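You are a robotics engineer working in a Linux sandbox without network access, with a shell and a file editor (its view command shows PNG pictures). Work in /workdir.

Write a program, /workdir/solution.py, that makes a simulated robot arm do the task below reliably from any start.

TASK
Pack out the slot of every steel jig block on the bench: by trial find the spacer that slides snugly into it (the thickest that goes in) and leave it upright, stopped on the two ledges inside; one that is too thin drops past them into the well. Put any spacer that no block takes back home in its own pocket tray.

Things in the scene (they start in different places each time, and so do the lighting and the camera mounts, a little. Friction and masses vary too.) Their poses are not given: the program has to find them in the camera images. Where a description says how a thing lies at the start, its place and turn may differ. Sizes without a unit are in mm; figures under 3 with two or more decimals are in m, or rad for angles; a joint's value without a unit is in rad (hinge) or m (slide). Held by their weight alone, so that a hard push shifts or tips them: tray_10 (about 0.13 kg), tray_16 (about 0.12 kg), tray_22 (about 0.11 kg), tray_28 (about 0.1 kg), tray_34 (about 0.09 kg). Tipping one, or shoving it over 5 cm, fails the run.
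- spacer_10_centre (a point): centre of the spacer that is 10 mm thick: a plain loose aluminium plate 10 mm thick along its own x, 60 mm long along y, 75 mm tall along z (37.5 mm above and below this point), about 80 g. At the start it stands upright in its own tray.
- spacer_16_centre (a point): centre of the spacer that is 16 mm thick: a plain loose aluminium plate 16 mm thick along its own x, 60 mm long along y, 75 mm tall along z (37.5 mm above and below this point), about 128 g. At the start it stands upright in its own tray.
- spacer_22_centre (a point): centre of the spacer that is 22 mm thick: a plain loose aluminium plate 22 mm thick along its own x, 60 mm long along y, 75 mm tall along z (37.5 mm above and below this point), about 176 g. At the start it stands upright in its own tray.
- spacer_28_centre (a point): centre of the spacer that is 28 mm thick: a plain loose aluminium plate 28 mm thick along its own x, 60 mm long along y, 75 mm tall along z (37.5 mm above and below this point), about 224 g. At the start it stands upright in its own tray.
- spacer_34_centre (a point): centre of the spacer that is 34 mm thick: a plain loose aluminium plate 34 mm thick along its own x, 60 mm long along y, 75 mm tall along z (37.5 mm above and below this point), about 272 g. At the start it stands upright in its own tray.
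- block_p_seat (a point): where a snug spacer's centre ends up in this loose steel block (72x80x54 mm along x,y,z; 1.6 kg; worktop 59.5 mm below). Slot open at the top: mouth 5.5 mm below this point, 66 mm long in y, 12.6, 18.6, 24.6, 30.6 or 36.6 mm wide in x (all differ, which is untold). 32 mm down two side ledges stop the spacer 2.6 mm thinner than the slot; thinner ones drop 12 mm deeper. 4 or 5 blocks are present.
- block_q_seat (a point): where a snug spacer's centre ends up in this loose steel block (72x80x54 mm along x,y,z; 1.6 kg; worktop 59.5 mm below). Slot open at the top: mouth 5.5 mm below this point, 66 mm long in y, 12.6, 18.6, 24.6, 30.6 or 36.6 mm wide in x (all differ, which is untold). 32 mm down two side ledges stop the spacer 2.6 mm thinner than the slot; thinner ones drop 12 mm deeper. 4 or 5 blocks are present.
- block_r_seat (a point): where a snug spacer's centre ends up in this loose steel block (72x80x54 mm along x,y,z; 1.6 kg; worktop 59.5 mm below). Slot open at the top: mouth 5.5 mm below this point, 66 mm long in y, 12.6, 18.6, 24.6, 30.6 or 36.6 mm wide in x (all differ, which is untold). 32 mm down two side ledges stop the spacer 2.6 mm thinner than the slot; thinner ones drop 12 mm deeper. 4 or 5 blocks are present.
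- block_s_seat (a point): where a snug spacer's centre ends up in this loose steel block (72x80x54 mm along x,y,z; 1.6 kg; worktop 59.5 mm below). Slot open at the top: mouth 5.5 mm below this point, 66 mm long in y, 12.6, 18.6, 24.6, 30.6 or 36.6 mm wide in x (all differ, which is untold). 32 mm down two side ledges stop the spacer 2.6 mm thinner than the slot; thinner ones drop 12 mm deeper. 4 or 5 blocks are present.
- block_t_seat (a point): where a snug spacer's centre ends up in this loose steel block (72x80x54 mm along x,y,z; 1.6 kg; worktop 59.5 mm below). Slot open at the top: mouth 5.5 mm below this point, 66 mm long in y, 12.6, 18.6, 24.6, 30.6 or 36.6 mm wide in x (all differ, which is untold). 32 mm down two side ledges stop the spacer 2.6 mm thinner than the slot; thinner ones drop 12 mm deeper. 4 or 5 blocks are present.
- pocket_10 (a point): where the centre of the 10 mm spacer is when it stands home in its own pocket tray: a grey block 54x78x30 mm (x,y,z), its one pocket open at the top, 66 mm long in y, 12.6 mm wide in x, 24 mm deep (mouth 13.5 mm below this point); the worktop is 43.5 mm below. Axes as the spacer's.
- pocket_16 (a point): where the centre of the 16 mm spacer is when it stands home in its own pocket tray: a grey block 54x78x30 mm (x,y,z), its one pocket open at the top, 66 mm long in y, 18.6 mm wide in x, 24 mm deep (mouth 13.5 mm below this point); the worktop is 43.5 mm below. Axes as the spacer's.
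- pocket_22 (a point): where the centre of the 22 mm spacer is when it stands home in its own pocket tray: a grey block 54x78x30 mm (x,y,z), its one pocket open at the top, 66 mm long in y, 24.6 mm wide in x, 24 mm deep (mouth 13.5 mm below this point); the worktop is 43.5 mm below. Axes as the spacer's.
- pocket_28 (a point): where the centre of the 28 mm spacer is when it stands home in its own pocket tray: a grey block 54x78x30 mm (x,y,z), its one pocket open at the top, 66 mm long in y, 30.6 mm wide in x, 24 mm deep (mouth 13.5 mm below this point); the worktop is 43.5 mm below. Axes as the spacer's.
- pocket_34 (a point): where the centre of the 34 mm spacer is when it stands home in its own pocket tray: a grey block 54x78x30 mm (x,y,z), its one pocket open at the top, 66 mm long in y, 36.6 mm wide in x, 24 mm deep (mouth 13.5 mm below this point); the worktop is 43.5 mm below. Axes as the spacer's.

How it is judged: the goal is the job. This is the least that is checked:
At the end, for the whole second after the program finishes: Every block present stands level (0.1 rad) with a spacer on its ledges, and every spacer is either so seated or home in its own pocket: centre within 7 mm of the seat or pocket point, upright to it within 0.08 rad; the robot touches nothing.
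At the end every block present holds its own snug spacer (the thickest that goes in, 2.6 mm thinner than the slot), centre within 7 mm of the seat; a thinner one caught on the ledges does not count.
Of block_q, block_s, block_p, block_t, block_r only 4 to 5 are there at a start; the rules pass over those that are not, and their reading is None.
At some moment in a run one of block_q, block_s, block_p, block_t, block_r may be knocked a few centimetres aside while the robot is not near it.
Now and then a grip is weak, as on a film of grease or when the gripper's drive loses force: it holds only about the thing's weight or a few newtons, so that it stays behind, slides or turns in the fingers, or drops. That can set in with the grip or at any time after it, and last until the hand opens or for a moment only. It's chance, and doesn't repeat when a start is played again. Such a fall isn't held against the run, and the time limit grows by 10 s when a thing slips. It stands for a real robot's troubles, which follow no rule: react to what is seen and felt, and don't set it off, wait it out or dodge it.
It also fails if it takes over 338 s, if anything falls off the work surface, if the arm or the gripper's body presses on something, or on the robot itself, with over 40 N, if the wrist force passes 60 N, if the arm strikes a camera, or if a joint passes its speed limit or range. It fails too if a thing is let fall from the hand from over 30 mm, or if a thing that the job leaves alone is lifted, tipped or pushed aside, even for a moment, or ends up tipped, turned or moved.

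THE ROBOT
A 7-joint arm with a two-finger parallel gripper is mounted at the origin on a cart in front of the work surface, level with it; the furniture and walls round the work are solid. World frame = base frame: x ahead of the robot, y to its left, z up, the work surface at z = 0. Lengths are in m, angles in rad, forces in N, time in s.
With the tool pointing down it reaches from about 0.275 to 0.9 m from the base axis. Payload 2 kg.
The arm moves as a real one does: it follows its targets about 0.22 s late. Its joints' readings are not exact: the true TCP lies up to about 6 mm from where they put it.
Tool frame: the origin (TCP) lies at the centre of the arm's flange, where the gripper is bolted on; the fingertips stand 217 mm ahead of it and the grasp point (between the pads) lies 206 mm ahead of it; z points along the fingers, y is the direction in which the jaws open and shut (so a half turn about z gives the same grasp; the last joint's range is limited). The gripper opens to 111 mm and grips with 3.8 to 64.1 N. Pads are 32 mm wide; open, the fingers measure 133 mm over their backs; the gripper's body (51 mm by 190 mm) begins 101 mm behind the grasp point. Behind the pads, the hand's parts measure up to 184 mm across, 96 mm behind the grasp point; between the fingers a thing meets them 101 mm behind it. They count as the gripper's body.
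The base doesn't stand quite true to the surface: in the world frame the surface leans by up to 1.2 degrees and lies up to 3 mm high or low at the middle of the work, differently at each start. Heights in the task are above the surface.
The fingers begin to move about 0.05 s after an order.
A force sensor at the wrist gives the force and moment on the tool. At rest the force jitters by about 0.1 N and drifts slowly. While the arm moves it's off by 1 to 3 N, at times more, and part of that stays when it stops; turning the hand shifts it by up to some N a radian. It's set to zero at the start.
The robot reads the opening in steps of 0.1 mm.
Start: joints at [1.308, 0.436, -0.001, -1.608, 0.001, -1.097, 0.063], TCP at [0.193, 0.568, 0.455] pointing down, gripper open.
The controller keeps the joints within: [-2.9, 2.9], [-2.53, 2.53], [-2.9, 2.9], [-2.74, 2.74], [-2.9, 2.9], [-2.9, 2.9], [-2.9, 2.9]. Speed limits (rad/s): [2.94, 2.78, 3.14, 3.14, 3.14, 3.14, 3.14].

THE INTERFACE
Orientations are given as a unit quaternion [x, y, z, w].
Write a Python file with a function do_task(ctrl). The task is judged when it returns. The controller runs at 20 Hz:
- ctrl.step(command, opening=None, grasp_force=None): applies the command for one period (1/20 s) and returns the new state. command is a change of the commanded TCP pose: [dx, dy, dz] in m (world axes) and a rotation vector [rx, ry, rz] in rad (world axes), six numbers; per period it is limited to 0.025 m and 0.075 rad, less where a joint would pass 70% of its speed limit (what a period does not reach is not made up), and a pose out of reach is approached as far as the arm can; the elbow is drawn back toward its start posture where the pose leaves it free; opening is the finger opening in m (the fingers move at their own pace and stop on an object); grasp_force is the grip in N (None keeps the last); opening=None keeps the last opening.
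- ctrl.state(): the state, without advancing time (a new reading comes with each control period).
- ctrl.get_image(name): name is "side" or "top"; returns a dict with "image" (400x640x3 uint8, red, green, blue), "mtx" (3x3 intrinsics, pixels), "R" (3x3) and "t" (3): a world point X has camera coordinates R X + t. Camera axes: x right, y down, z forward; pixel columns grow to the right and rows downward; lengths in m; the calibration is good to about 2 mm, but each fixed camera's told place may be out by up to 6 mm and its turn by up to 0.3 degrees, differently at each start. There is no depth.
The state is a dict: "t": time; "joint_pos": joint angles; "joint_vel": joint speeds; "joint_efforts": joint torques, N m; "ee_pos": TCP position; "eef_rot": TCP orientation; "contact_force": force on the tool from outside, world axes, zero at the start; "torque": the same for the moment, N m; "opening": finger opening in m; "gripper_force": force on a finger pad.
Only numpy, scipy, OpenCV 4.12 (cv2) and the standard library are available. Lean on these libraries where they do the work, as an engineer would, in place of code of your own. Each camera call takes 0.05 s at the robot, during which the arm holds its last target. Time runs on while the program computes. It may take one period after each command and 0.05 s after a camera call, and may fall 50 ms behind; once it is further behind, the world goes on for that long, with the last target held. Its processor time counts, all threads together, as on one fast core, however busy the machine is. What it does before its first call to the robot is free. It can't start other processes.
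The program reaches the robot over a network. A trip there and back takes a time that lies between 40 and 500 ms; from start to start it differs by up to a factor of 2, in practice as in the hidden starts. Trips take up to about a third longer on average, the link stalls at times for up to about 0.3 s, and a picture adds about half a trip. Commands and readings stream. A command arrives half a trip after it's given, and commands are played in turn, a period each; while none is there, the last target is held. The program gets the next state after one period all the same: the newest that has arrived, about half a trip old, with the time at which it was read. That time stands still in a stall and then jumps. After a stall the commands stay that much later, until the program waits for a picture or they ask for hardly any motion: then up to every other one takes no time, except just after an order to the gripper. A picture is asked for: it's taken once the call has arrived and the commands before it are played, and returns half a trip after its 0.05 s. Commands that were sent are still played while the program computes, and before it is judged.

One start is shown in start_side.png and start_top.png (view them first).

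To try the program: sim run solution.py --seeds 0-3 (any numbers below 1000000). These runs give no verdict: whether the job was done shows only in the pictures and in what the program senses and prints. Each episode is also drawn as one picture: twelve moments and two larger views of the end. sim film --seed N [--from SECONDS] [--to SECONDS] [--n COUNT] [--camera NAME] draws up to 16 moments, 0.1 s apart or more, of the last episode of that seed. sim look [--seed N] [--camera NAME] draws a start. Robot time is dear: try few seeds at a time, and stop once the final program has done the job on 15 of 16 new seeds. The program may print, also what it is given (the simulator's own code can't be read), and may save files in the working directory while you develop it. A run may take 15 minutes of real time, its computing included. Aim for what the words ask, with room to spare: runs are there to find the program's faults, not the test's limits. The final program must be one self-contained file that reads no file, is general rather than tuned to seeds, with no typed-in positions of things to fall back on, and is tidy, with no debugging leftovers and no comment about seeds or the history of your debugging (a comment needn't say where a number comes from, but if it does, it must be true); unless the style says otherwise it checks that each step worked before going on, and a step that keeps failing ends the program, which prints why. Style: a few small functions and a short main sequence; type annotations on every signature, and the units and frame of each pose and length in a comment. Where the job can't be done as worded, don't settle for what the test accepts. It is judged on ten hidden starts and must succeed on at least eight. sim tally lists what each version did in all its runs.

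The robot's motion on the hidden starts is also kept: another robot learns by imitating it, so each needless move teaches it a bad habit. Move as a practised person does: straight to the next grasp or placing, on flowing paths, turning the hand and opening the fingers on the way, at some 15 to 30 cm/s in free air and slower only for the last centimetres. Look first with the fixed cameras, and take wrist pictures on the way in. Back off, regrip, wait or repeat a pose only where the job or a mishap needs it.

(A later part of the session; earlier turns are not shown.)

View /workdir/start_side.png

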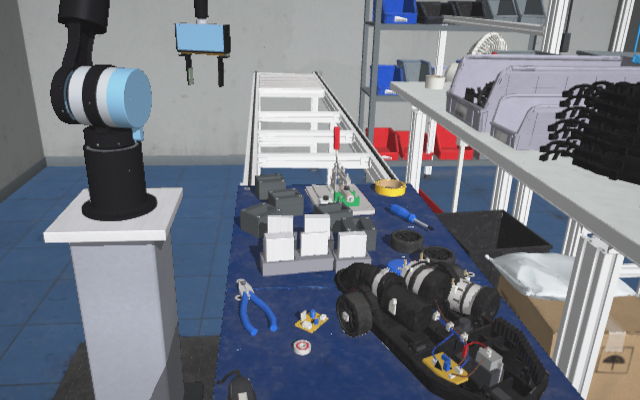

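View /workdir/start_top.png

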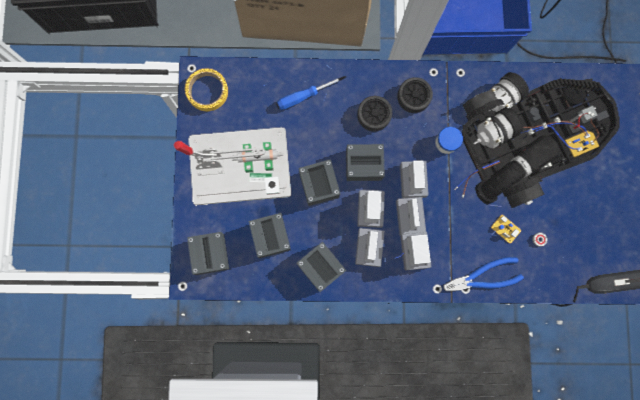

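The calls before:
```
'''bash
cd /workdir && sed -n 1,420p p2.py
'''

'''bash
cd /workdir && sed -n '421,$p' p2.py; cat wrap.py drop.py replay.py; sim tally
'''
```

```text


# ---------------------------------------------------------------- the scene

class Failure(Exception):
    """The job cannot go on; the message says why."""


@dataclass
class Scene:
    plane: Array  # the bench: z = plane . (x, y, 1), m, world frame
    first_views: tuple[View, View]  # top and side, before anything was moved
    first_boxes: list[Box]  # the blocks, trays and spacers at that time
    blocks: list[Box]
    spacers: list[Box]  # by size
    trays: list[Box]  # by size
    misfit: Array  # block by size: how badly the spacer is thought to suit the slot
    home: set[int]  # sizes standing in their own tray
    packed: dict[int, int] = field(default_factory=dict)  # size -> block it is seated in
    astray: set[int] = field(default_factory=set)  # blocks seen to have left their known place

    def boxes(self, but: int | None = None) -> list[Box]:
        """Every known part, leaving out one size of spacer."""
        return [*self.blocks, *self.trays, *(s for k, s in enumerate(self.spacers) if k != but)]

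    def pairing(self) -> dict[int, int]:
        """Size -> block, for the likeliest pairing that keeps the seated spacers where they are."""
        cost = self.misfit.copy()
        cost[list(self.packed.values()), list(self.packed)] = -100
        return {int(size): int(block) for block, size in zip(*linear_sum_assignment(cost))}

    def next_size(self) -> int | None:
        """The spacer to move next: a loose one, else the one for the leftmost empty block.

        Working from left to right keeps the arm from hiding the blocks still to come.
        """
        loose = set(range(len(THICKNESS))) - self.home - set(self.packed)
        pairs = self.pairing()
        return max(loose or set(pairs) - set(self.packed), default=None,
                   key=lambda size: azimuth(self.blocks[pairs[size]].centre) if size in pairs else -9)

    def holder(self, size: int, block: int | None) -> tuple[Box, float]:
        """A block, or the spacer's own tray for None, and how deep (m) the spacer goes in."""
        return (self.trays[size], POCKET_DEPTH) if block is None else (self.blocks[block], LEDGE_DEPTH)

    def put(self, size: int, block: int | None) -> None:
        """Note a spacer as seated in a block, or as home for None."""
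        holder, depth = self.holder(size, block)
        self.spacers[size] = seated(holder, size, depth)
        if block is None:
            self.home.add(size)
        else:
            self.packed[size] = block

    def track(self, top: View) -> None:
        """Follow blocks and trays that show in a new place; hidden ones stay as they were."""
        grid = np.array(list(itertools.product(*[np.linspace(-0.03, 0.03, 5)] * 2, [0])))
        self.astray |= {k for k, block in enumerate(self.blocks)
                        if is_blue(top.colours(block.top + grid @ block.axes.T)).sum() > 2}
        found = find_blocks(top, self.plane)
        for k, block in matches(dict(enumerate(self.blocks)), found, 0.09):
            self.astray.discard(k)
            if has_moved(self.blocks[k], block):
                print(f"block {k} has moved")
                self.blocks[k] = block
        for size, block in self.packed.items():
            self.put(size, block)
        at_home = {size: self.spacers[size] for size in self.home}
        for size, bar in matches(at_home, bright_bars(top, self.plane), 0.045):
            if has_moved(self.spacers[size], bar):
                spacer, quality = fit_lid(top, bar, size)
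                if quality > 0.65 and has_moved(self.spacers[size], spacer):
                    print(f"tray {size} has moved")
                    self.spacers[size], self.trays[size] = spacer, tray_under(spacer)


def azimuth(point: Array) -> float:
    """Bearing (rad) of a world point from the robot's base."""
    return np.arctan2(point[1], point[0])


def matches(known: dict[int, Box], found: Sequence[Box], reach: float) -> list[tuple[int, Box]]:
    """Found boxes paired with the keys of the known ones, no further than `reach` m away."""
    gaps = np.array([[np.linalg.norm(a.centre - b.centre) for b in found] for a in known.values()])
    gaps = gaps.reshape(len(known), len(found)).clip(max=reach)
    return [(list(known)[k], found[j]) for k, j in zip(*linear_sum_assignment(gaps)) if gaps[k, j] < reach]


def has_moved(old: Box, new: Box) -> bool:
    return np.linalg.norm(new.centre - old.centre) > 0.0015 or abs(new.axes[:, 0] @ old.axes[:, 1]) > 0.03


def survey(ctrl: Any) -> Scene:
    """Find the bench, blocks, spacers and trays with both cameras."""
    for _ in range(3):
        top, side, level = View(ctrl.get_image("top")), View(ctrl.get_image("side")), np.zeros(3)
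        blocks, spacers = find_blocks(top, level), find_spacers(top, level)
        if len(spacers) == len(THICKNESS) and len(blocks) in (4, 5):
            break
    else:
        raise Failure(f"found {len(blocks)} blocks and {len(spacers)} spacers")
    plane = fit_bench(top, side, [*blocks, *spacers, *map(tray_under, spacers)], level)
    blocks = [onto_plane(top, block, level, plane) for block in blocks]
    spacers = [onto_plane(top, spacer, level, plane) for spacer in spacers]
    trays = [tray_under(spacer) for spacer in spacers]
    widths = np.array([slot_width(top, block) for block in blocks])
    print("slot widths as seen, mm:", np.round(widths * 1000, 1))
    return Scene(plane, (top, side), [*blocks, *trays, *spacers], blocks, spacers, trays,
                 misfit=(widths[:, None] - THICKNESS - 2 * PLAY[0]) ** 2, home=set(range(len(spacers))))


# ---------------------------------------------------------------- finding a spacer that has fallen

def evidence(view: View, first: View, scene: Scene, size: int) -> tuple[Array, Array]:
    """Per pixel: how much it speaks for the lost spacer (-1..1), and the range (m) to known parts."""
    corners = view.project(np.array([box.centre for box in scene.boxes()]))
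    low, high = (corners.min(0) - 60).clip(0), np.minimum(corners.max(0) + 60, view.grey.shape[::-1])
    window = np.s_[int(low[1]):int(high[1]), int(low[0]):int(high[0])]
    pixels = np.mgrid[window][::-1].reshape(2, -1).T
    colour, grey = view.image[window].reshape(-1, 3), view.grey[window].ravel()
    block, tray, spacer = 1, 2, 3
    labels = [block] * len(scene.blocks) + [tray] * len(scene.trays) + [spacer] * len(scene.spacers)
    (ranges, kind), (_, first_kind) = (view.cast(pixels, [replace(b, tone=k) for b, k in zip(boxes, labels)])
                                       for boxes in (scene.boxes(size), scene.first_boxes))
    before = first.image[window].reshape(-1, 3)
    brighter = (grey > before[:, 1] + 18) & (kind == first_kind)
    steel, plastic = (np.percentile(grey[kind == k], 92) for k in (block, tray))
    score = np.select(
        [(np.ptp(colour, axis=1) > 0.2 * grey) | (grey < 0.7 * steel), kind == spacer, kind == tray,
         kind == block, is_blue(before) | (first_kind > 0) | brighter],
        [-1, 0, np.where(grey > plastic + 12, 1, -0.1), np.where(brighter | (grey > 1.15 * steel), 1, -0.3), 1],
        -0.3)
    scores, depths = np.full(view.grey.shape, -1.0), np.full(view.grey.shape, np.inf)
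    scores[window].flat, depths[window].flat = score, ranges
    return cv2.GaussianBlur(scores, (0, 0), 0.6), depths


def height_map(scene: Scene, size: int) -> Array:
    """World z (m) of what a spacer could rest on, per mm: x from 0 by row, y from -1 m by column."""
    x, y = np.ogrid[0:1:0.001, -1:1:0.001]
    heights = np.float32(scene.plane[0] * x + scene.plane[1] * y + scene.plane[2])
    outline = np.array([[1, 1], [1, -1], [-1, -1], [-1, 1]])

    def paint(box: Box, half: Array, depth: float) -> None:
        corners = box.top[:2] + outline * half[:2] @ box.axes[:2, :2].T + [0, 1]
        cv2.fillConvexPoly(heights, np.int32(np.round(corners[:, ::-1] * 1000)), box.top[2] - depth)

    slots = [(scene.blocks[block], k, LEDGE_DEPTH if size == k else WELL_DEPTH)
             for k, block in scene.pairing().items()]
    for holder, k, depth in slots + [(tray, k, POCKET_DEPTH) for k, tray in enumerate(scene.trays)]:
        paint(holder, holder.half - 0.001, 0)
        paint(holder, spacer_half(k)[:2] + PLAY + 0.001, depth)
    for k in scene.home | set(scene.packed):
        paint(scene.spacers[k], scene.spacers[k].half - 0.001, 0)
    return heights


def let_down(axes: Array, places: Array, half: Array, heights: Array) -> Array:
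    """World centres (m) of a box let down onto the height map, for many axes and x, y places (m)."""
    lattice = np.array(list(itertools.product((-1, 1), np.linspace(-1, 1, 7), np.linspace(-1, 1, 9))))
    offsets = lattice * half @ axes.mT
    cells = np.int32((offsets[..., :2] + places[:, None] + [0, 1]) * 1000 + 0.5).clip(0, [999, 1999])
    return np.c_[places, (heights[cells[..., 0], cells[..., 1]] - offsets[..., 2]).max(1)]


def dot_down(views: Sequence[View], spacer: Box, others: Sequence[Box]) -> Box:
    """The same spacer with its z pointing away from the end that bears the dark dot."""
    flipped, darker_above = replace(spacer, axes=spacer.axes * [1, -1, -1]), 0.0
    for view, face, (end, box) in itertools.product(views, (-1, 1), ((1, flipped), (-1, spacer))):
        spot = box.centre + box.axes @ [face * box.half[0], 0, -DOT_BELOW_CENTRE]
        reach = view.cast(view.project(spot[None]), [spacer, *others])[0][0]
        if reach > np.linalg.norm(spot - view.eye) - 0.001:
            xs = np.linspace(-0.012, 0.012, 13)
            around = view.patch(spot, box.axes[:, [1, 2, 0]], xs, xs / 2)
            darker_above += end * max(min(around[:2].mean(), around[-2:].mean()) - around[5:8].min(), 0)
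    return flipped if darker_above > 20 or (darker_above > -20 and spacer.axes[2, 2] < 0) else spacer


def coverage(view: View, maps: tuple[Array, Array], axes: Array, centres: Array, half: Array) -> Array:
    """The evidence (px) within the outline of a box, for each of many world poses (m)."""
    scores, depths = maps
    face = list(itertools.product(np.linspace(-5 / 6, 5 / 6, 6), repeat=2))
    faces = np.vstack([np.insert(face, axis, 1, axis=1) for axis in range(3)]) * half
    sight = np.einsum("ni,nij->nj", view.eye - centres, axes)
    areas = 4 * half.prod() / half * np.abs(sight) * view.focal**2 / np.linalg.norm(sight, axis=1)[:, None]**3
    points = centres[:, None] + faces @ (axes * np.sign(sight)[:, None]).mT
    u, v = np.int32(view.project(points) + 0.5).clip(0, np.array(scores.shape[::-1]) - 1).T
    seen = depths[v, u] > np.linalg.norm(points - view.eye, axis=2).T - 0.004
    return ((scores[v, u] * seen).reshape(3, len(face), -1).mean(1) * areas.T).sum(0)


def rough_poses(covered: Callable[[Array, Array], Array], spots: Array, half: Array, heights: Array) -> list[Box]:
    """Low resting poses near world spots (m) that cover most evidence: flat, on edge, on end, leaning."""
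    def poses(x: Array) -> tuple[Array, Array]:
        """Rows of x: x, y (m), three Euler angles (rad), and a lift (m) for lying on something unknown."""
        axes = Rotation.from_euler("ZYX", x[2:5].T).as_matrix()
        return axes, let_down(axes, x[:2].T, half, heights) + np.outer(x[5].clip(0), UP)

    def cost(x: Array) -> Array:
        axes, centres = poses(x)
        return 1500 * centres[:, 2] + 4000 * x[5].clip(0) - covered(axes, centres)

    rng, quarter, boxes = np.random.default_rng(0), np.pi / 2, []
    for tip, spread in (((quarter, 0), 0.1), ((0, quarter), 0.1), ((0, 0), 0.1), ((0, 0), quarter)):
        starts = np.c_[rng.choice(spots, 2000)[:, :2] + rng.normal(0, 0.006, (2000, 2)),
                       rng.uniform(-1, 1, (2000, 3)) * [np.pi, spread, spread] + [0, *tip], np.zeros(2000)]
        starts = starts[np.argsort(cost(starts.T))[:50]]
        bounds = np.c_[starts.min(0), starts.max(0)] + np.outer([0.02, 0.02, 0.3, 0.3, 0.3, 0.03], [-1, 1])
        best = differential_evolution(cost, bounds, strategy="randtobest1bin", maxiter=60, init=starts, tol=0,
                                      recombination=0.9, polish=False, updating="deferred", vectorized=True,
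                                      seed=0)
        (axes,), (centre,) = poses(best.x[:, None])
        boxes.append(Box(axes, centre, half))
    return boxes


def squared(box: Box, plane: Array, heights: Array) -> Box:
    """The box tipped onto its nearest face, and let down onto the height map."""
    axis = np.argmax(np.abs(box.axes[2]))
    normal = np.append(-plane[:2], 1)
    axes = turn_onto(box.axes[:, axis] * np.sign(box.axes[2, axis]), normal) @ box.axes
    return Box(axes, let_down(axes[None], box.centre[None, :2], box.half, heights)[0], box.half)


def locate(views: Sequence[View], scene: Scene, size: int) -> Box:
    """The pose of a lost spacer: resting on something, and covering the pixels that speak for it."""
    maps = [evidence(view, first, scene, size) for view, first in zip(views, scene.first_views)]
    heights, half, others = height_map(scene, size), spacer_half(size), scene.boxes(size)

    def covered(axes: Array, centres: Array) -> Array:
        return sum(coverage(view, pair, axes, centres, half) for view, pair in zip(views, maps))

    def refined(box: Box, square: bool) -> tuple[float, Box]:
        sigma = [0.003, 0.003, 0.0002, 0.001, 0.001, 0.05] if square else [0.002] * 3 + [0.06] * 3
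        for search in (square, False):
            x, quality = fit_edges(views, lambda x: [box.moved(x[:3], x[3:])], sigma, others, search)
            box = box.moved(x[:3], x[3:])
        return quality + covered(box.axes[None], box.centre[None])[0] / 1200 + 0.1 * square, box

    spots = views[0].on_plane(np.argwhere(cv2.blur(maps[0][0], (3, 3)) > 0.6)[:, ::-1], scene.plane, 0.04)
    rough = rough_poses(covered, np.r_[spots[within_reach(spots)], [scene.spacers[size].centre]], half, heights)
    likely = [scene.spacers[size], *(seated(holder, size, 0.0) for holder in (scene.trays[size], *scene.blocks))]
    fits = [refined(box, False) for box in rough]
    fits += [refined(squared(box, scene.plane, heights), True) for box in rough + likely]
    print('locate', np.round([f[0] for f in fits], 2))
    merit, box = max(fits, key=lambda fit: fit[0])
    if merit < 0.5:
        raise Failure(f"spacer {size} cannot be found")
    return dot_down(views, box, others)


# ---------------------------------------------------------------- the arm

PERIOD = 0.05  # s
FAST, RISE, NEAR = 0.28, 0.2, 0.12  # m/s: across, up and down, and beside things
TURN_RATE, TILT_RATE = 1.3, 0.5  # rad/s
GRIP = 16.0  # N; light, so that a spacer that meets something slides in the pads at about twice this
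TOUCH = 6.0  # N that mean the spacer or the fingers have met something
CLEAR = 0.12  # m above the bench, the least for a carried spacer or the fingertips in transit

# The arm's joint axes, and the links (m) from each joint to the next and on to the grasp point.
JOINT_AXES = np.array([[0, 0, 1], [0, 1, 0], [0, 0, 1], [0, -1, 0], [0, 0, 1], [0, -1, 0], [0, 0, 1.0]])
LINKS = np.array([[0, 0, 0.308], [0, 0.09, 0.528], [0, 0, 0], [0, -0.078, 0.422], [0, 0, 0],
                  [0, -0.05, 0.138], [0, 0, GRASP_POINT]])
JOINT_LIMITS = np.array([2.9, 2.53, 2.9, 2.74, 2.9, 2.9, 2.9])  # rad
HALF_TURN = np.diag([-1.0, -1.0, 1.0])
# Fingers, body, neck and wrist: m, tool axes about the grasp point.
HAND_HULL = [Box(np.eye(3), -UP * back, np.array(half)) for back, half in (
    (0.045, [0.016, 0.06, 0.056]), (0.154, [0.026, 0.095, 0.053]), (0.26, [0.04, 0.04, 0.055]),
    (0.345, [0.11, 0.11, 0.05]))]


@dataclass(frozen=True)
class Pose:
    axes: Array  # 3x3, tool axes as columns
    point: Array  # m, the grasp point; world frame unless said otherwise

    def shifted(self, shift: Array) -> Pose:
        return Pose(self.axes, self.point + shift)

    def turn_to(self, other: Pose) -> Array:
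        """Rotation vector (rad, world axes) from this orientation to the other."""
        return Rotation.from_matrix(other.axes @ self.axes.T).as_rotvec()

    def upright(self) -> Pose:
        """The same, with the fingers swung to point straight down."""
        return Pose(turn_onto(self.axes[:, 2], -UP) @ self.axes, self.point)

    def carrying(self, held: Box) -> Box:
        """The world box of one given in tool axes about the grasp point."""
        return Box(self.axes @ held.axes, self.point + self.axes @ held.centre, held.half)


def kinematics(joints: Array) -> tuple[Pose, Array, Array]:
    """Hand pose, its Jacobian, and the joints' places (m), all in the arm frame."""
    frame, places, axes = np.eye(3), [np.zeros(3)], []
    for axis, link, angle in zip(JOINT_AXES, LINKS, joints):
        axes.append(frame @ axis)
        frame = frame @ turning(axis * angle)
        places.append(places[-1] + frame @ link)
    jacobian = np.c_[np.cross(axes, places[-1] - places[:-1]), axes].T
    return Pose(frame @ HALF_TURN, places[-1]), jacobian, np.array(places)


def follow(joints: Array, goals: Sequence[Pose], tall: Array) -> Array | None:
    """Joint angles (rad) after straight moves through poses.

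    None if the way is awkward for the arm, or if the hand comes close to the `tall` world points (m).
    """
    for goal in goals:
        start = kinematics(joints)[0]
        shift, turn = goal.point - start.point, start.turn_to(goal)
        steps = 1 + int(max(np.linalg.norm(shift) / 0.03, np.linalg.norm(turn) / 0.12))
        for share in np.linspace(0, 1, steps + 1)[1:]:
            now, jacobian, places = kinematics(joints)
            then = Pose(turning(turn * share) @ start.axes, start.point + share * shift)
            change = np.linalg.pinv(jacobian) @ np.r_[then.point - now.point, now.turn_to(then)]
            joints, wrist = joints + change, places[5]
            if ((np.abs(joints) > JOINT_LIMITS - 0.25).any() or np.abs(change).max() > 0.5
                    or wrist[0] > 0.76 or np.hypot(*wrist[:2]) < 0.3
                    or any((then.carrying(part).distance(tall) < 0.02).any() for part in HAND_HULL)):
                return None
    return joints


class Slipped(Exception):
    """The spacer is not between the fingers."""


class Arm:
    """Streams poses to the robot, and keeps the offset from the arm frame to the world frame."""

    def __init__(self, ctrl: Any, side_eye: Array) -> None:
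        self.ctrl, self.state, self.side_eye = ctrl, ctrl.state(), side_eye
        self.target = self.reading()  # arm frame
        self.sightings: list[Array] = []  # m; rows of arm-frame x, y and the offset there in x, y, z
        self.bias = np.array([0.0009, -0.0009, 0])  # m: the fingertips' usual offset beyond the body's
        self.bias_cov = np.diag([1.0, 1.0, 0.0]) * 0.0009**2
        self.holding: float | None = None  # m, the opening on the held spacer

    def reading(self) -> Pose:
        """The hand as last reported (arm frame)."""
        axes = Rotation.from_quat(self.state["eef_rot"]).as_matrix()
        return Pose(axes, self.state["ee_pos"] + GRASP_POINT * axes[:, 2])

    def offset(self, point: Array) -> Array:
        """World minus arm frame (m) at a point: a ridge regression on the sightings."""
        if not self.sightings:
            return self.bias
        middle = np.mean(self.sightings, axis=0)
        places, offsets = np.hsplit(self.sightings - middle, [2])
        slope = np.linalg.solve(places.T @ places + 0.1**2 * np.eye(2), places.T @ offsets)
        return middle[2:] + (point[:2] - middle[:2]) @ slope + self.bias

    def in_world(self, pose: Pose) -> Pose:
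        return pose.shifted(self.offset(pose.point))

    def step(self, pose: Pose | None = None, opening: float | None = None) -> None:
        """One period toward a pose (arm frame), or holding still."""
        old, new = self.target, pose or self.target
        shift = new.point - old.point - GRASP_POINT * (new.axes - old.axes)[:, 2]
        self.state, self.target = self.ctrl.step(np.r_[shift, old.turn_to(new)], opening, GRIP), new
        if self.holding is not None and self.state["opening"] < self.holding - 0.004:
            self.holding = None
            raise Slipped

    def wait(self, seconds: float, opening: float | None = None) -> None:
        for _ in range(round(seconds / PERIOD)):
            self.step(opening=opening)

    def glide(self, legs: Sequence[tuple[Pose, float]], opening: float | None = None) -> None:
        """One smooth move through (world pose, speed in m/s) legs, with the corners rounded.

        The fingers go to `opening` (m) once the first leg is behind.
        """
        knots, times = [self.target], [0.0]
        for pose, speed in legs:
            knots.append(pose.shifted(-self.offset(pose.point)))
            shift, turn = knots[-1].point - knots[-2].point, knots[-2].turn_to(pose)
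            times.append(times[-1] + max(np.linalg.norm(shift) / speed, np.linalg.norm(turn) / TURN_RATE,
                                         np.linalg.norm(turn[:2]) / TILT_RATE, 1e-3))
        window = np.hanning(11 if times[-1] > 0.4 else 6)[1:-1]
        ticks = (np.arange(2 - len(window), times[-1] / PERIOD + len(window)) * PERIOD).clip(0, times[-1])
        turns = Slerp(times, Rotation.from_matrix([knot.axes for knot in knots]))(ticks)
        points = np.transpose([np.interp(ticks, times, c) for c in np.transpose([k.point for k in knots])])
        for k in range(len(ticks) - len(window) + 1):
            span = slice(k, k + len(window))
            pose = Pose(turns[span].mean(window).as_matrix(), np.average(points[span], 0, window))
            self.step(pose, opening if ticks[k + len(window) // 2] >= times[1] else None)

    def settle(self, within: float = 0.002) -> None:
        """Wait until the reading is `within` m of the target; make up any motion that fell short."""
        goal = self.in_world(self.target)
        for _ in range(3):
            for _ in range(40):
                if np.linalg.norm(self.reading().point - self.target.point) < within:
                    return
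                self.step()
            self.target = self.reading()
            self.glide([(goal, NEAR)])
        raise Failure("the arm does not get where it is sent")

    def creep(self, direction: Array, distance: float) -> None:
        """Feel forward by up to `distance` m along a world direction, and ease off on a touch."""
        start, force = self.target, self.state["contact_force"]
        for _ in range(160):
            gone = (self.reading().point - start.point) @ direction
            if (force - self.state["contact_force"]) @ direction > TOUCH:
                self.step(start.shifted(direction * gone))
                return
            if gone > distance - 0.001:
                return
            self.step(start.shifted(direction * min(max(gone, 0) + 0.0022, distance)))

    def look(self, name: str) -> View:
        view = View(self.ctrl.get_image(name))
        if name == "side":
            view.eye = self.side_eye
        self.state = self.ctrl.state()
        return view
```

```text

    def boxes(self, shift: Array | float = 0.0) -> list[Box]:
        """The hand where the pictures should show it, plus a shift (m, world frame)."""
        pose = self.in_world(self.reading())
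        return hand_boxes(pose.axes, pose.point - self.bias + shift, self.state["opening"])

    def sight(self, top: View, guess: Array | float = 0.0) -> bool:
        """Find the hand from above, near a guessed shift (m, world frame), and note the offset."""
        point = self.reading().point
        x, quality = fit_edges([top], lambda x: self.boxes(np.append(x, 0) + guess), [0.002] * 2)
        good = quality > 0.15 and np.linalg.norm(x) < 0.004
        offset = self.offset(point) - self.bias + guess + np.append(x, 0)
        print('sight', point, offset * 1e3, x * 1e3, quality)
        if good:
            self.sightings.append(np.r_[point[:2], offset])
        return good

    def learn(self, direction: Array, excess: float) -> None:
        """Kalman step: touch put the fingertips `excess` m further along a world direction."""
        spread = self.bias_cov @ direction
        gain = spread / (direction @ spread + 0.001**2)
        self.bias, self.bias_cov = self.bias + gain * excess, self.bias_cov - np.outer(gain, spread)

    def easiest(self, poses: Sequence[Pose]) -> Pose:
        """Of poses that serve equally, the one with the least turn and the least twisted wrist."""
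        def cost(pose: Pose) -> float:
            joints = follow(self.state["joint_pos"], [pose], np.empty((0, 3)))
            turn = np.linalg.norm(self.target.turn_to(pose))
            return turn + (10 if joints is None else 0.2 * abs(joints[6]))
        return min(poses, key=cost)


def route(scene: Scene, here: Pose, goal: Pose, hang: float | None) -> list[tuple[Pose, float]]:
    """Legs out, across and in, between world poses; a load reaches `hang` m below the grasp point.

    The hand turns all the way from being clear of the start to closing in on the goal.
    A hand that is tilted at either end crosses over upright.
    """
    level = max(scene.plane @ [*goal.point[:2], 1] + CLEAR, *(b.highest + 0.025 for b in scene.boxes()))
    level += hang or FINGERTIP - GRASP_POINT
    first, last = (pose.shifted((UP if hang else -pose.axes[:, 2]) * np.clip(level - pose.point[2], 0, 0.045))
                   for pose in (here, goal))
    up, over = (pose.shifted(UP * max(level - pose.point[2], 0)) for pose in (first, last))
    if max(here.axes[2, 2], goal.axes[2, 2]) > -0.95:
        crossing = [(up, RISE), (up.upright(), RISE), (over.upright(), FAST), (over, RISE), (last, RISE)]
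    else:
        points = [pose.point for pose in (first, up, over, last)]
        way = np.linalg.norm(np.diff(points, axis=0), axis=1).cumsum() + 1e-6
        crossing = [(Pose(turning(here.turn_to(goal) * share) @ here.axes, point), speed)
                    for share, point, speed in zip(way / way[-1], points[1:], (RISE, FAST, RISE))]
    return [(first, RISE), *crossing, (goal.shifted((last.point - goal.point) * 0.4), RISE), (goal, NEAR)]


def travel(arm: Arm, scene: Scene, goal: Pose, hang: float | None = None, opening: float | None = None) -> None:
    """Go over everything to a world pose, setting the opening (m) on the way."""
    arm.glide(route(scene, arm.in_world(arm.target), goal, hang), opening)


def calibrate(arm: Arm, scene: Scene) -> None:
    """On the way to the first spacer, stop beside its block for the cameras to find the hand."""
    size, start = scene.next_size(), arm.target
    way = scene.spacers[size].top - start.point
    share = (scene.blocks[scene.pairing()[size]].top - start.point)[:2] @ way[:2] / (way[:2] @ way[:2])
    for attempt in range(3):
        point = start.point + way * min(share + 0.08 * attempt, 1)
        point[2] = scene.plane @ [*point[:2], 1] + CLEAR + 0.025
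        arm.glide([(Pose(start.axes, point), FAST)])
        arm.settle(0.004)
        side = arm.look("side")
        seen_from_side, top = arm.boxes(), arm.look("top")
        shift = np.append(fit_edges([top], lambda x: arm.boxes([*x, 0]), [0.007] * 2)[0], 0)
        x, quality = fit_edges([side], lambda x: [box.moved(shift + [x[0], 0, x[1]]) for box in seen_from_side],
                               [0.003, 0.007])
        if quality > 0.3 and arm.sight(top, shift + x[1] * UP):
            scene.track(top)
            return
    raise Failure("the hand cannot be found in the pictures")


def look_from_aside(arm: Arm, scene: Scene, bearing: float) -> tuple[View, View]:
    """Take both pictures with the arm well left of a bearing (rad), its jaws facing the side camera."""
    point = turning([0, 0, bearing + 0.45]) @ [0.44, 0, 0.2]
    axes = np.diag([1.0, -1.0, -1.0])
    goal = arm.easiest([Pose(axes, point), Pose(axes @ HALF_TURN, point)])
    travel(arm, scene, goal, 0.065 if arm.holding else None)
    arm.settle(0.004)
    top, side = arm.look("top"), arm.look("side")
    scene.track(top)
    return top, side


# ---------------------------------------------------------------- picking

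SPARE = 0.026  # m by which the fingers open wider than what they are to take


def hand_points(width: float, spare: float) -> Array:
    """Points (m, tool axes about the grasp point) all over the hand as it closes on `width`."""
    across = np.outer([-1, 1], [width / 2, (width + spare) / 2 + 0.011]).ravel()
    tip = FINGERTIP - GRASP_POINT
    fingers = itertools.product((-0.016, 0, 0.016), across, np.linspace(tip, -0.09, 8))
    body = itertools.product((-0.026, 0.026), np.linspace(-0.095, 0.095, 9), (-0.098, -0.15))
    return np.array([*fingers, *body])


def clearance(plane: Array, boxes: Sequence[Box], points: Array) -> Array:
    """Least distance (m) from each set of world points to the bench plane and the boxes."""
    gaps = points[..., 2] - points[..., :2] @ plane[:2] - plane[2]
    for box in boxes:
        gaps = np.minimum(gaps, box.distance(points))
    return gaps.min(-1)


def grasp_from_above(arm: Arm, scene: Scene, size: int) -> Pose:
    """The world pose that takes an upright spacer by its faces, as deep as the neighbours allow."""
    spacer = scene.spacers[size]
    axes = spacer.axes @ np.array([[0, 1, 0], [1, 0, 0], [0, 0, -1.0]])
    hand = hand_points(THICKNESS[size], SPARE) @ axes.T
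    for bite in (0.019, 0.015, 0.011, 0.007):  # m below the spacer's top
        point = spacer.top - bite * spacer.axes[:, 2]
        if clearance(scene.plane, scene.boxes(size), point + hand) > 0.004:
            break
    return arm.easiest([Pose(axes, point), Pose(axes @ HALF_TURN, point)])


def in_hand(grasp: Pose, spacer: Box) -> Box:
    """A world spacer in tool axes about the grasp point, once the jaws have centred it."""
    return Box(grasp.axes.T @ spacer.axes, (spacer.centre - grasp.point) @ grasp.axes * [1, 0, 1], spacer.half)


def grip(arm: Arm, scene: Scene, size: int, grasp: Pose) -> Box:
    """Close on a spacer, again if the grip feels weak; returns it as `in_hand` does."""
    spacer = scene.spacers[size]
    width = 2 * np.abs(grasp.axes[:, 1] @ spacer.axes) @ spacer.half
    scene.home.discard(size)
    arm.wait(0.2, opening=0.0)
    top = arm.look("top")
    if grasp.axes[2, 2] < -0.99:
        arm.sight(top)
    scene.track(top)
    for _ in range(3):
        for _ in range(24):
            if abs(arm.state["opening"] - width) < 0.003 and arm.state["gripper_force"] > 0.85 * GRIP:
                arm.holding = arm.state["opening"]
                return in_hand(Pose(grasp.axes, arm.in_world(arm.reading()).point), spacer)
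            arm.step()
        if abs(arm.state["opening"] - width) > 0.003:
            break
        print("weak grip; gripping again")
        arm.wait(0.3, opening=width + 0.014)
        arm.step(opening=0.0)
    raise Slipped


def pick_upright(arm: Arm, scene: Scene, size: int) -> Box:
    """Take a spacer from its tray; returns it as `in_hand` does."""
    grasp = grasp_from_above(arm, scene, size)
    travel(arm, scene, grasp, opening=THICKNESS[size] + SPARE)
    arm.wait(0.15)
    return grip(arm, scene, size, grasp)


def release(arm: Arm, scene: Scene) -> None:
    """Let go, and use the moment for a look at the hand and the parts."""
    opening, arm.holding = arm.holding + 0.016, None
    arm.wait(0.25, opening)
    top = arm.look("top")
    if arm.target.axes[2, 2] < -0.99:
        arm.sight(top)
    scene.track(top)


# ---------------------------------------------------------------- trying a spacer in a slot

DOUBT = 0.0025  # m, how well the heights of rim and ledges are known
LEAD = 0.004  # m the command may run ahead of the reading where a touch is expected
MISSES = np.stack(np.meshgrid(*[np.linspace(-0.009, 0.009, 61)] * 2), -1)  # m, slot axes
TAPS = 9  # rim touches after which a spacer counts as too thick


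@dataclass
class Search:
    """What the rim has told so far about how far the spacer is off its slot."""
    belief: Array  # over MISSES, for the first aim
    taps: int = 0

    @staticmethod
    def fresh() -> Search:
        return Search((1 + ((MISSES / [0.0012, 0.0018]) ** 2).sum(-1) / 4) ** -3)

    def aim(self) -> Array:
        """The shift (m, slot axes) most likely to let the spacer in."""
        chance = ndimage.gaussian_filter(self.belief, PLAY[::-1] / 0.0004)
        return -MISSES.reshape(-1, 2)[chance.argmax()]

    def touched(self, contact: Array, half: Array) -> None:
        """The rim pushed back at `contact` (m, slot axes, from the middle of the spacer's foot)."""
        misses = MISSES + self.aim()
        inboard = (half[:2] - np.sign(misses) * contact).clip(0)
        agrees = np.exp(-0.5 * (inboard / [0.005, 0.01]) ** 2) + 0.05
        self.belief = self.belief * (((np.abs(misses) > PLAY) * agrees).max(-1) + 0.002)
        self.taps += 1


def holding_at(held: Box, spacer: Box) -> list[Pose]:
    """The two world poses that put the held spacer where the world box `spacer` is."""
    turns = (spacer.axes @ held.axes.T, spacer.axes @ HALF_TURN @ held.axes.T)
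    return [Pose(axes, spacer.centre - axes @ held.centre) for axes in turns]


def lower(arm: Arm, mouth: Pose, down: Array, floor: float, deepest: float) -> tuple[float, Array] | None:
    """Lower the spacer from `mouth` (arm frame), creeping at the rim and at `floor` (m deep).

    Returns the depth (m) at which it stopped and the load it met (N, then N m, world axes),
    or None if it got to `deepest` (m) unhindered.
    """
    sent, speed, loads = (arm.target.point - mouth.point) @ down, 0.0, []
    while len(loads) < 240:
        depth = (arm.reading().point - mouth.point) @ down
        loads.append(np.r_[arm.state["contact_force"], arm.state["torque"]])
        if -loads[-1][:3] @ down > TOUCH:
            arm.wait(0.1)
            load = np.r_[arm.state["contact_force"], arm.state["torque"]] + loads[-1]
            return depth, load / 2 - np.median(loads[-12:-2] or [np.zeros(6)], axis=0)
        if depth > deepest - 0.0015:
            return None
        limit = LEAD + max(depth, -DOUBT if depth < DOUBT else floor - 0.0015)
        speed = min((min(limit, deepest) - sent) * 0.45 / PERIOD, speed + 0.025, 0.08)
        sent += max(speed, 0) * PERIOD
        arm.step(mouth.shifted(down * sent))
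    raise Failure("the arm does not follow its commands")


def contact_point(load: Array, pose: Pose, holder: Box, held: Box) -> Array:
    """Where (m, slot axes, from the middle of the spacer's foot) a wrist load acts on that foot."""
    force, moment = load[:3] @ holder.axes, load[3:] @ holder.axes
    foot = pose.axes @ (held.centre + GRASP_POINT * UP) @ holder.axes - held.half[2] * UP
    moment = moment - np.cross(foot, force)
    return np.array([-moment[1], moment[0]]) / max(force[2], 1.0)


def feel_in(arm: Arm, scene: Scene, size: int, held: Box, block: int | None, search: Search) -> str:
    """Carry the spacer to a block (its tray for None) and lower it in, shifting it after a rim touch.

    Returns "seated", "refused" (the rim again), "sank" (nothing at the floor) or "caught" (elsewhere).
    """
    holder, floor = scene.holder(size, block)
    mouth, down = arm.easiest(holding_at(held, seated(holder, size, 0.0))), -holder.axes[:, 2]
    fingers = mouth.point + hand_points(THICKNESS[size], 0) @ mouth.axes.T
    deepest = min(floor + 0.009, ((holder.top - fingers) @ down).min() - 0.004)
    for tap in range(TAPS - search.taps if search.taps else 2):
        aim = search.aim()
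        pose = mouth.shifted(holder.axes[:, :2] @ aim)
        if tap == 0:
            travel(arm, scene, pose.shifted(-down * DOUBT), (pose.point - holder.top)[2])
        else:
            raised = arm.in_world(arm.target).shifted(-down * (LEAD + DOUBT))
            arm.glide([(raised, 0.04), (pose.shifted(-down * DOUBT), 0.03)])
            arm.settle(DOUBT)
            for _ in range(30):
                if -arm.state["contact_force"] @ down < 2.0:
                    break
                arm.step()
        stop = lower(arm, pose.shifted(-arm.offset(pose.point)), down, floor, deepest)
        print('lower', aim * 1e3, stop, arm.state['t'])
        if stop is None:
            return "sank"
        depth, load = stop
        if abs(depth - floor) < 0.0045:
            if block is not None and abs(aim[0]) < 0.003:
                arm.learn(holder.axes[:, 0], -aim[0])
            return "seated"
        if abs(depth) > 0.007:
            return "caught"
        print('contact', contact_point(load, pose, holder, held) * 1e3)
        search.touched(contact_point(load, pose, holder, held), held.half)
    return "refused"


def refit_held(arm: Arm, side: View, held: Box) -> Box:
    """The held spacer as the side view shows it between the fingers, if it has slid or turned."""
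    x = fit_edges([side], lambda x: arm.boxes(side.right * x[0] + UP * x[1]), [0.002] * 2)[0]
    shift = side.right * x[0] + UP * x[1]
    hand, fits = arm.in_world(arm.reading()).shifted(shift - arm.bias), []

    def slid(x: Array) -> Box:
        swing = turning([0, x[2], 0])
        return Box(swing @ held.axes, swing @ (held.centre + [x[0], 0, x[1]]), held.half)

    for start in itertools.product([0], (0, 0.018), np.linspace(-0.4, 0.4, 7)):
        x, quality = fit_edges([side], lambda x: [hand.carrying(slid(x + start))], [0.003, 0.005, 0.06],
                               arm.boxes(shift))
        fits.append((quality, x + start))
    quality, x = max(fits, key=lambda fit: fit[0])
    print('refit', x, quality)
    return slid(x) if quality > 0.45 and (np.abs(x) > [0.002, 0.003, 0.04]).any() else held


def deliver(arm: Arm, scene: Scene, size: int, held: Box) -> None:
    """Try the held spacer in its likeliest block until one takes it; else put it back home."""
    search = Search.fresh()
    for _ in range(8):
        block, outcome = scene.pairing().get(size), "astray"
        holder, floor = scene.holder(size, block)
        if block not in scene.astray:
            outcome = feel_in(arm, scene, size, held, block, search)
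        if outcome in ("sank", "caught"):  # also what a spacer that slides in the fingers feels like
< truncated lines 308-329 >
...m, as SPARE
LOOSE_HANG = 0.065  # m that a spacer held anyhow may reach below the grasp point
STEEPEST = np.cos(np.radians(52))  # of the hand's tilt from straight down


def clear_grasps(scene: Scene, size: int, jaw: int) -> tuple[Array, Array, Array, Array]:
    """Random grasps along one of a spacer's own axes that touch nothing else.

    Returns their tool axes, grasp points and hand points (m, world frame), and their merits.
    """
    spacer, rng, count = scene.spacers[size], np.random.default_rng(0), 5000
    across = spacer.axes[:, jaw]
    plumb = np.cross(across, np.cross(across, UP) + 1e-9)
    ahead = Rotation.from_rotvec(np.outer(rng.uniform(-0.9, 0.9, count), across)).apply(plumb)
    ahead /= np.linalg.norm(plumb)
    axes = np.stack([np.cross(across, ahead), np.tile(across, (count, 1)), ahead], axis=2)
    offsets = rng.uniform(-1, 1, (count, 3)) * (spacer.half + 0.008) * (np.arange(3) != jaw)
    points = spacer.centre + offsets @ spacer.axes.T - ahead * rng.uniform(0, 0.018, (count, 1))
    pad = np.array(list(itertools.product(np.linspace(-0.015, 0.015, 11), [0], np.linspace(-0.02, 0.01, 11))))
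    areas = (spacer.distance(points[:, None] + pad @ axes.mT) < 0).mean(1)
    hands = points[:, None] + hand_points(2 * spacer.half[jaw], LOOSE_SPARE) @ axes.mT
    gaps = np.where((areas > 0.05) & (-ahead[:, 2] > STEEPEST), clearance(scene.plane, [], hands), 0)
    keep = np.flatnonzero(gaps > 0.0015)[:1200]
    gaps[keep] = clearance(scene.plane, scene.boxes(size), hands[keep])
    keep = keep[gaps[keep] > 0.0015]
    lever = np.abs(((points - spacer.centre) * axes[..., 0]).sum(1))
    merits = 3 * areas.clip(max=0.35) + 200 * gaps.clip(max=0.006) - 15 * lever
    return axes[keep], points[keep], hands[keep], merits[keep] - clutter_risk(scene, hands[keep])


def clutter_risk(scene: Scene, points: Array) -> Array:
    """For each set of world points (m), a penalty for those low over things of unknown height."""
    first = scene.first_views[0]
    known = np.uint8(is_blue(first.image))
    for box in scene.first_boxes:
        corners = box.centre + list(itertools.product((-1, 1), repeat=3)) * (box.half + 0.004) @ box.axes.T
        cv2.fillConvexPoly(known, cv2.convexHull(np.int32(first.project(corners))), 1)
    clutter = cv2.dilate(cv2.morphologyEx(1 - known, cv2.MORPH_OPEN, np.ones((4, 4))), np.ones((3, 3)))
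    u, v = np.int32(first.project(points)).clip(0, np.array(clutter.shape[::-1]) - 1).T
    heights = np.where(clutter[v, u].T, points[..., 2], np.inf)
    return 30 * (1 - heights / 0.14).clip(0).mean(-1) + 6 * (heights.min(-1) < 0.022)


def loose_grasps(scene: Scene, size: int) -> list[tuple[float, Pose, Array | None]]:
    """Grasps of a spacer lying anyhow, best first: merit, world pose, and what can come next.

    That is None if it can go straight into a slot, else its own direction to set it down upward.
    """
    spacer, grasps = scene.spacers[size], []
    x, y, z = np.eye(3)
    for jaw in np.flatnonzero(np.abs(spacer.axes[2]) < 0.75):
        axes, points, hands, merits = clear_grasps(scene, size, jaw)
        for up, worth in [(None, 9), (z, 6), (x, 3), (-x, 3), (y, 2), (-y, 2), (-z, 0)][int(jaw > 0):]:
            own, least, room = (z, 0.98, 0.042) if up is None else (up, STEEPEST, 0.002)
            upright = -axes[..., 2] @ spacer.axes @ own
            above = ((hands - spacer.centre) @ spacer.axes @ own).min(1) + np.abs(own) @ spacer.half
            for k in np.flatnonzero((upright > least) & (above > room)):
                merit = merits[k] + worth + 2 * min(upright[k], -axes[k, 2, 2])
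                grasps.append((merit, Pose(axes[k], points[k]), up))
    return sorted(grasps, key=lambda grasp: -grasp[0])


def landings(scene: Scene, size: int, held: Box, up: Array) -> list[Pose]:
    """World poses, best first, that set the held spacer across an empty slot, its direction `up` upward."""
    hand = hand_points(2 * np.abs(held.axes[1]) @ held.half, 0.016)
    options = []
    for k, yaw in itertools.product(set(range(len(scene.blocks))) - set(scene.packed.values()), range(12)):
        block, turn = scene.blocks[k], turning([0, 0, yaw * np.pi / 6]) @ turn_onto(up, UP)
        spacer = Box(block.axes @ turn, block.top + block.axes[:, 2] * (np.abs(up) @ held.half), held.half)
        pose = holding_at(held, spacer)[0]
        points = pose.point + 0.005 * UP + hand @ pose.axes.T
        if np.abs(turn[0]) @ held.half > 0.028 and clearance(scene.plane, scene.boxes(size), points) > 0.005:
            sideways = abs(spacer.axes[1, 2])  # a lying spacer is easiest to stand up from the side
            options.append((block.distance(scene.spacers[size].centre) - 0.5 * sideways, pose))
    return [pose for _, pose in sorted(options, key=lambda option: option[0])]


def plan_regrasp(arm: Arm, scene: Scene, size: int) -> tuple[Pose, Pose | None]:
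    """World poses to take a loose spacer and, unless it can go straight into a slot, to set it down."""
    tall, here, tried = tall_things(*scene.first_views, scene.plane), arm.in_world(arm.target), []
    for _, grasp, up in loose_grasps(scene, size):
        if any(way is up and (other.axes * grasp.axes).sum() > 2.98 for other, way in tried):
            continue
        tried.append((grasp, up))
        turned = Pose(grasp.axes @ HALF_TURN, grasp.point)
        for pose in sorted((grasp, turned), key=lambda pose: np.linalg.norm(here.turn_to(pose))):
            joints = follow(arm.state["joint_pos"], [leg[0] for leg in route(scene, here, pose, None)], tall)
            if joints is None:
                continue
            print('plan', pose.point, pose.axes[:, 2], up)
            if up is None:
                return pose, None
            for place in landings(scene, size, in_hand(pose, scene.spacers[size]), up)[:12]:
                if follow(joints, [leg[0] for leg in route(scene, pose, place, LOOSE_HANG)], tall) is not None:
                    print('place', place.point, place.axes[:, 2])
                    return pose, place
    raise Failure(f"spacer {size} lies where the hand cannot take it")


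def find_again(arm: Arm, scene: Scene, size: int) -> None:
    """Move out of the cameras' way and find a spacer that is not in the hand."""
    views = look_from_aside(arm, scene, max(azimuth(block.centre) for block in scene.blocks))
    spacer = scene.spacers[size] = locate(views, scene, size)
    for block in {None, scene.pairing().get(size)}:
        holder, floor = scene.holder(size, block)
        seat = seated(holder, size, floor)
        if np.linalg.norm(spacer.centre - seat.centre) < 0.005 and spacer.axes[:, 2] @ seat.axes[:, 2] > 0.997:
            scene.put(size, block)
            scene.spacers[size] = spacer


def pick_loose(arm: Arm, scene: Scene, size: int) -> Box | None:
    """Take a spacer from where it fell; returns it as `in_hand` does.

    One that cannot go into a slot from this grasp is turned and set down on an empty block,
    to be taken again; then None is returned.
    """
    grasp, place = plan_regrasp(arm, scene, size)
    spacer, ahead = scene.spacers[size], grasp.axes[:, 2]
    width = 2 * np.abs(grasp.axes[:, 1] @ spacer.axes) @ spacer.half
    travel(arm, scene, grasp.shifted(-ahead * 0.04), opening=width + LOOSE_SPARE)
    arm.glide([(grasp.shifted(-ahead * 0.012), 0.05)])
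    arm.settle()
    arm.creep(ahead, 0.012)
    held = grip(arm, scene, size, grasp)
    if place is None:
        return held
    travel(arm, scene, place.shifted(UP * 0.007), LOOSE_HANG)
    arm.settle()
    arm.creep(-UP, 0.017)
    scene.spacers[size] = place.carrying(held)
    release(arm, scene)
    find_again(arm, scene, size)
    return None


def after_slip(arm: Arm, scene: Scene, size: int) -> None:
    """Find the spacer that got away: most often it has simply stayed in its tray."""
    print(f"spacer {size} slipped", arm.state['t'])
    arm.step(opening=arm.state["opening"] + 0.012 if arm.state["opening"] > 0.004 else THICKNESS[size] + SPARE)
    home = seated(scene.trays[size], size, POCKET_DEPTH)
    if stands_at(arm.look("side"), home, scene.boxes(size) + arm.boxes()):
        scene.put(size, None)
    else:
        find_again(arm, scene, size)


# ---------------------------------------------------------------- the job

def all_in_place(arm: Arm, scene: Scene) -> bool:
    """Lift the hand clear and check every spacer in the pictures; one out of place is found again."""
    here = arm.in_world(arm.target)
    arm.glide([(here.shifted(UP * max(0.17 - here.point[2], 0)), RISE)])
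    scene.track(arm.look("top"))
    side = arm.look("side")
    doubtful = [size for size, spacer in enumerate(scene.spacers)
                if scene.packed.get(size) not in scene.astray
                and not stands_at(side, spacer, scene.boxes(size) + arm.boxes())]
    for size in doubtful:
        print(f"spacer {size} does not show in its place")
        scene.home.discard(size)
        scene.packed.pop(size, None)
        find_again(arm, scene, size)
    return scene.next_size() is None


def do_task(ctrl: Any) -> None:
    try:
        scene = survey(ctrl)
        arm = Arm(ctrl, scene.first_views[1].eye)
        calibrate(arm, scene)
        for _ in range(20):
            size = scene.next_size()
            if size is None:
                if all_in_place(arm, scene):
                    print("every block is packed")
                    return
                continue
            try:
                held = (pick_upright if size in scene.home else pick_loose)(arm, scene, size)
                if held is not None:
                    deliver(arm, scene, size, held)
            except Slipped:
                after_slip(arm, scene, size)
        raise Failure("too many tries")
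    except Failure as failure:
        print("stopped:", failure)

import pickle as _p, time as _t
np.set_printoptions(precision=4,suppress=True,linewidth=200)
_main=do_task
class _C:
    def __init__(s,c): s.c=c; s.log=[]; s.pics=[]
    def state(s): return s.c.state()
    def step(s,cmd,opening=None,grasp_force=None):
        r=s.c.step(cmd,opening,grasp_force); s.log.append(dict(r,cmd=cmd,o=opening)); return r
    def get_image(s,n):
        r=s.c.get_image(n); s.pics.append((n,r,s.c.state(),len(s.log))); return r
def do_task(ctrl):
    c=_C(ctrl)
    try: _main(c)
    finally:
        n=f'data/r{_t.time_ns()%10**13//10**8}.pkl'; print('log',n); _p.dump((c.log,c.pics),open(n,'wb'))

_loc=locate; _LOC=[]; _last={}
def locate(views,scene,size):
    B=lambda L:[(b.axes,b.centre,b.half,b.tone) for b in L]
    d=dict(plane=scene.plane,first_views=[v.__dict__ for v in scene.first_views],misfit=scene.misfit.copy(),home=set(scene.home),packed=dict(scene.packed),**{k:B(getattr(scene,k)) for k in('first_boxes','blocks','spacers','trays')})
    _LOC.append(([v.__dict__ for v in views],d,size,_last['c'].state()))
    return _loc(views,scene,size)
def do_task(ctrl):
    c=_last['c']=_C(ctrl)
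    try: _main(c)
    finally:
        n=f'data/r{_t.time_ns()%10**13//10**8}'; print('log',n); _p.dump((c.log,c.pics),open(n+'.pkl','wb')); _p.dump(_LOC,open(n+'.loc','wb'))

import random as _r
_step=Arm.step; _D={'n':0,'left':1,'at':_r.randint(22,40),'open':0}
def _st(self,pose=None,opening=None):
    if _D['left'] and self.holding:
        _D['n']+=1
        if _D['n']==_D['at']: _D['left']=0; _D['open']=5; print('DROP at',self.target.point)
    if _D['open']:
        _D['open']-=1; opening=(self.holding or 0)+.004 if _D['open'] else 0.
    _step(self,pose,opening)
Arm.step=_st
"""Re-run the current program on a logged run's pictures and states, drawing every locate."""
import sys,pickle,numpy as np,cv2,time
exec(open('p1.py').read()+open('p2.py').read())
from t3 import overlay
np.set_printoptions(linewidth=200,suppress=True,precision=3)
rows=[]
for f in sys.argv[1:]:
  for raw,sc,size,st in pickle.load(open(f'data/{f}.loc','rb')):
    def V(d):
        v=View.__new__(View); v.__dict__.update(d); return v
    B=lambda L:[Box(*b) for b in L]
    s=Scene(sc['plane'],tuple(map(V,sc['first_views'])),B(sc['first_boxes']),B(sc['blocks']),B(sc['spacers']),B(sc['trays']),sc['misfit'],sc['home'],sc['packed'])
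    n=len(s.blocks)
    if s.first_boxes[n].half[2]>.03: s.first_boxes=s.first_boxes[:n]+s.first_boxes[n+5:]+s.first_boxes[n:n+5]
    views=[V(d) for d in raw]; t=time.process_time()
    try: b=locate(views,s,size)
    except Failure as e: print(e); b=s.spacers[size]
    print(f,size,b.centre,b.axes[2],time.process_time()-t); s.spacers[size]=b
    T=tall_things(*s.first_views,s.plane); print('  tall',len(T),T.min(0),T.max(0))
    row=[]
    for v,fv in zip(views,s.first_views):
        c=v.project(b.centre).astype(int); r=45 if v is views[0] else 36; k=4 if v is views[0] else 5
        im=overlay(v,[b],k,(c[0]-r,c[1]-r,2*r,2*r),s.boxes(size)).copy()
        q=((v.project(b.centre-b.axes[:,2]*DOT_BELOW_CENTRE)-c+r)*k).astype(int); cv2.circle(im,tuple(q),4,(0,200,0),1)
        row.append(im)
        e=evidence(v,fv,s,size)[0][c[1]-r:c[1]+r,c[0]-r:c[0]+r]
        row.append(cv2.resize(np.uint8(np.dstack([e*127+127]*3)),(180,360)))
    rows.append(np.hstack(row))
    class A: pass
    a=A(); a.state={'joint_pos':st['joint_pos']}; a.in_world=lambda p:p; a.target=kinematics(st['joint_pos'])[0]
    t=time.process_time(); g=loose_grasps(s,size); print('  grasps',len(g),[(round(m,2),u) for m,_,u in g[:2]],time.process_time()-t)
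    t=time.process_time()
    try: plan_regrasp(a,s,size)
    except Failure as e: print(e)
    print('  plan time',time.process_time()-t)
rows+=[rows[0]*0]*(len(rows)%2)
cv2.imwrite('z1.png',np.vstack([np.hstack(rows[i:i+2]) for i in range(0,len(rows),2)]))
version 1, grab.py: 1 runs, on seeds 0; peak wrist force 0 N, highest fall 0 mm, largest shift of a thing to be left alone 0 mm
version 2, exp1.py: 1 runs, on seeds 0; peak wrist force 60 N, highest fall 1 mm, largest shift of a thing to be left alone 0 mm
version 3, exp2.py: 1 runs, on seeds 1; peak wrist force 34 N, highest fall 0 mm, largest shift of a thing to be left alone 0 mm
version 4, grab.py: 10 runs, on seeds 3-5,15-16,18,20,24,28,33; peak wrist force 0 N, highest fall 0 mm, largest shift of a thing to be left alone 0 mm
version 5, dev.py: 2 runs, on seeds 0-1; peak wrist force 25 N, highest fall 0 mm, largest shift of a thing to be left alone 0 mm
version 6, dev.py: 6 runs, on seeds 2-7; peak wrist force 27 N, highest fall 0 mm, largest shift of a thing to be left alone 0 mm
version 7, dev.py: 4 runs, on seeds 8-11; peak wrist force 25 N, highest fall 0 mm, largest shift of a thing to be left alone 0 mm
version 8, dev.py: 1 runs, on seeds 12; peak wrist force 2 N, highest fall 44 mm, largest shift of a thing to be left alone 0 mm
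version 9, dev.py: 3 runs, on seeds 12-14; peak wrist force 67 N, highest fall 82 mm, largest shift of a thing to be left alone 0 mm
The program as it stands hasn't run.
```

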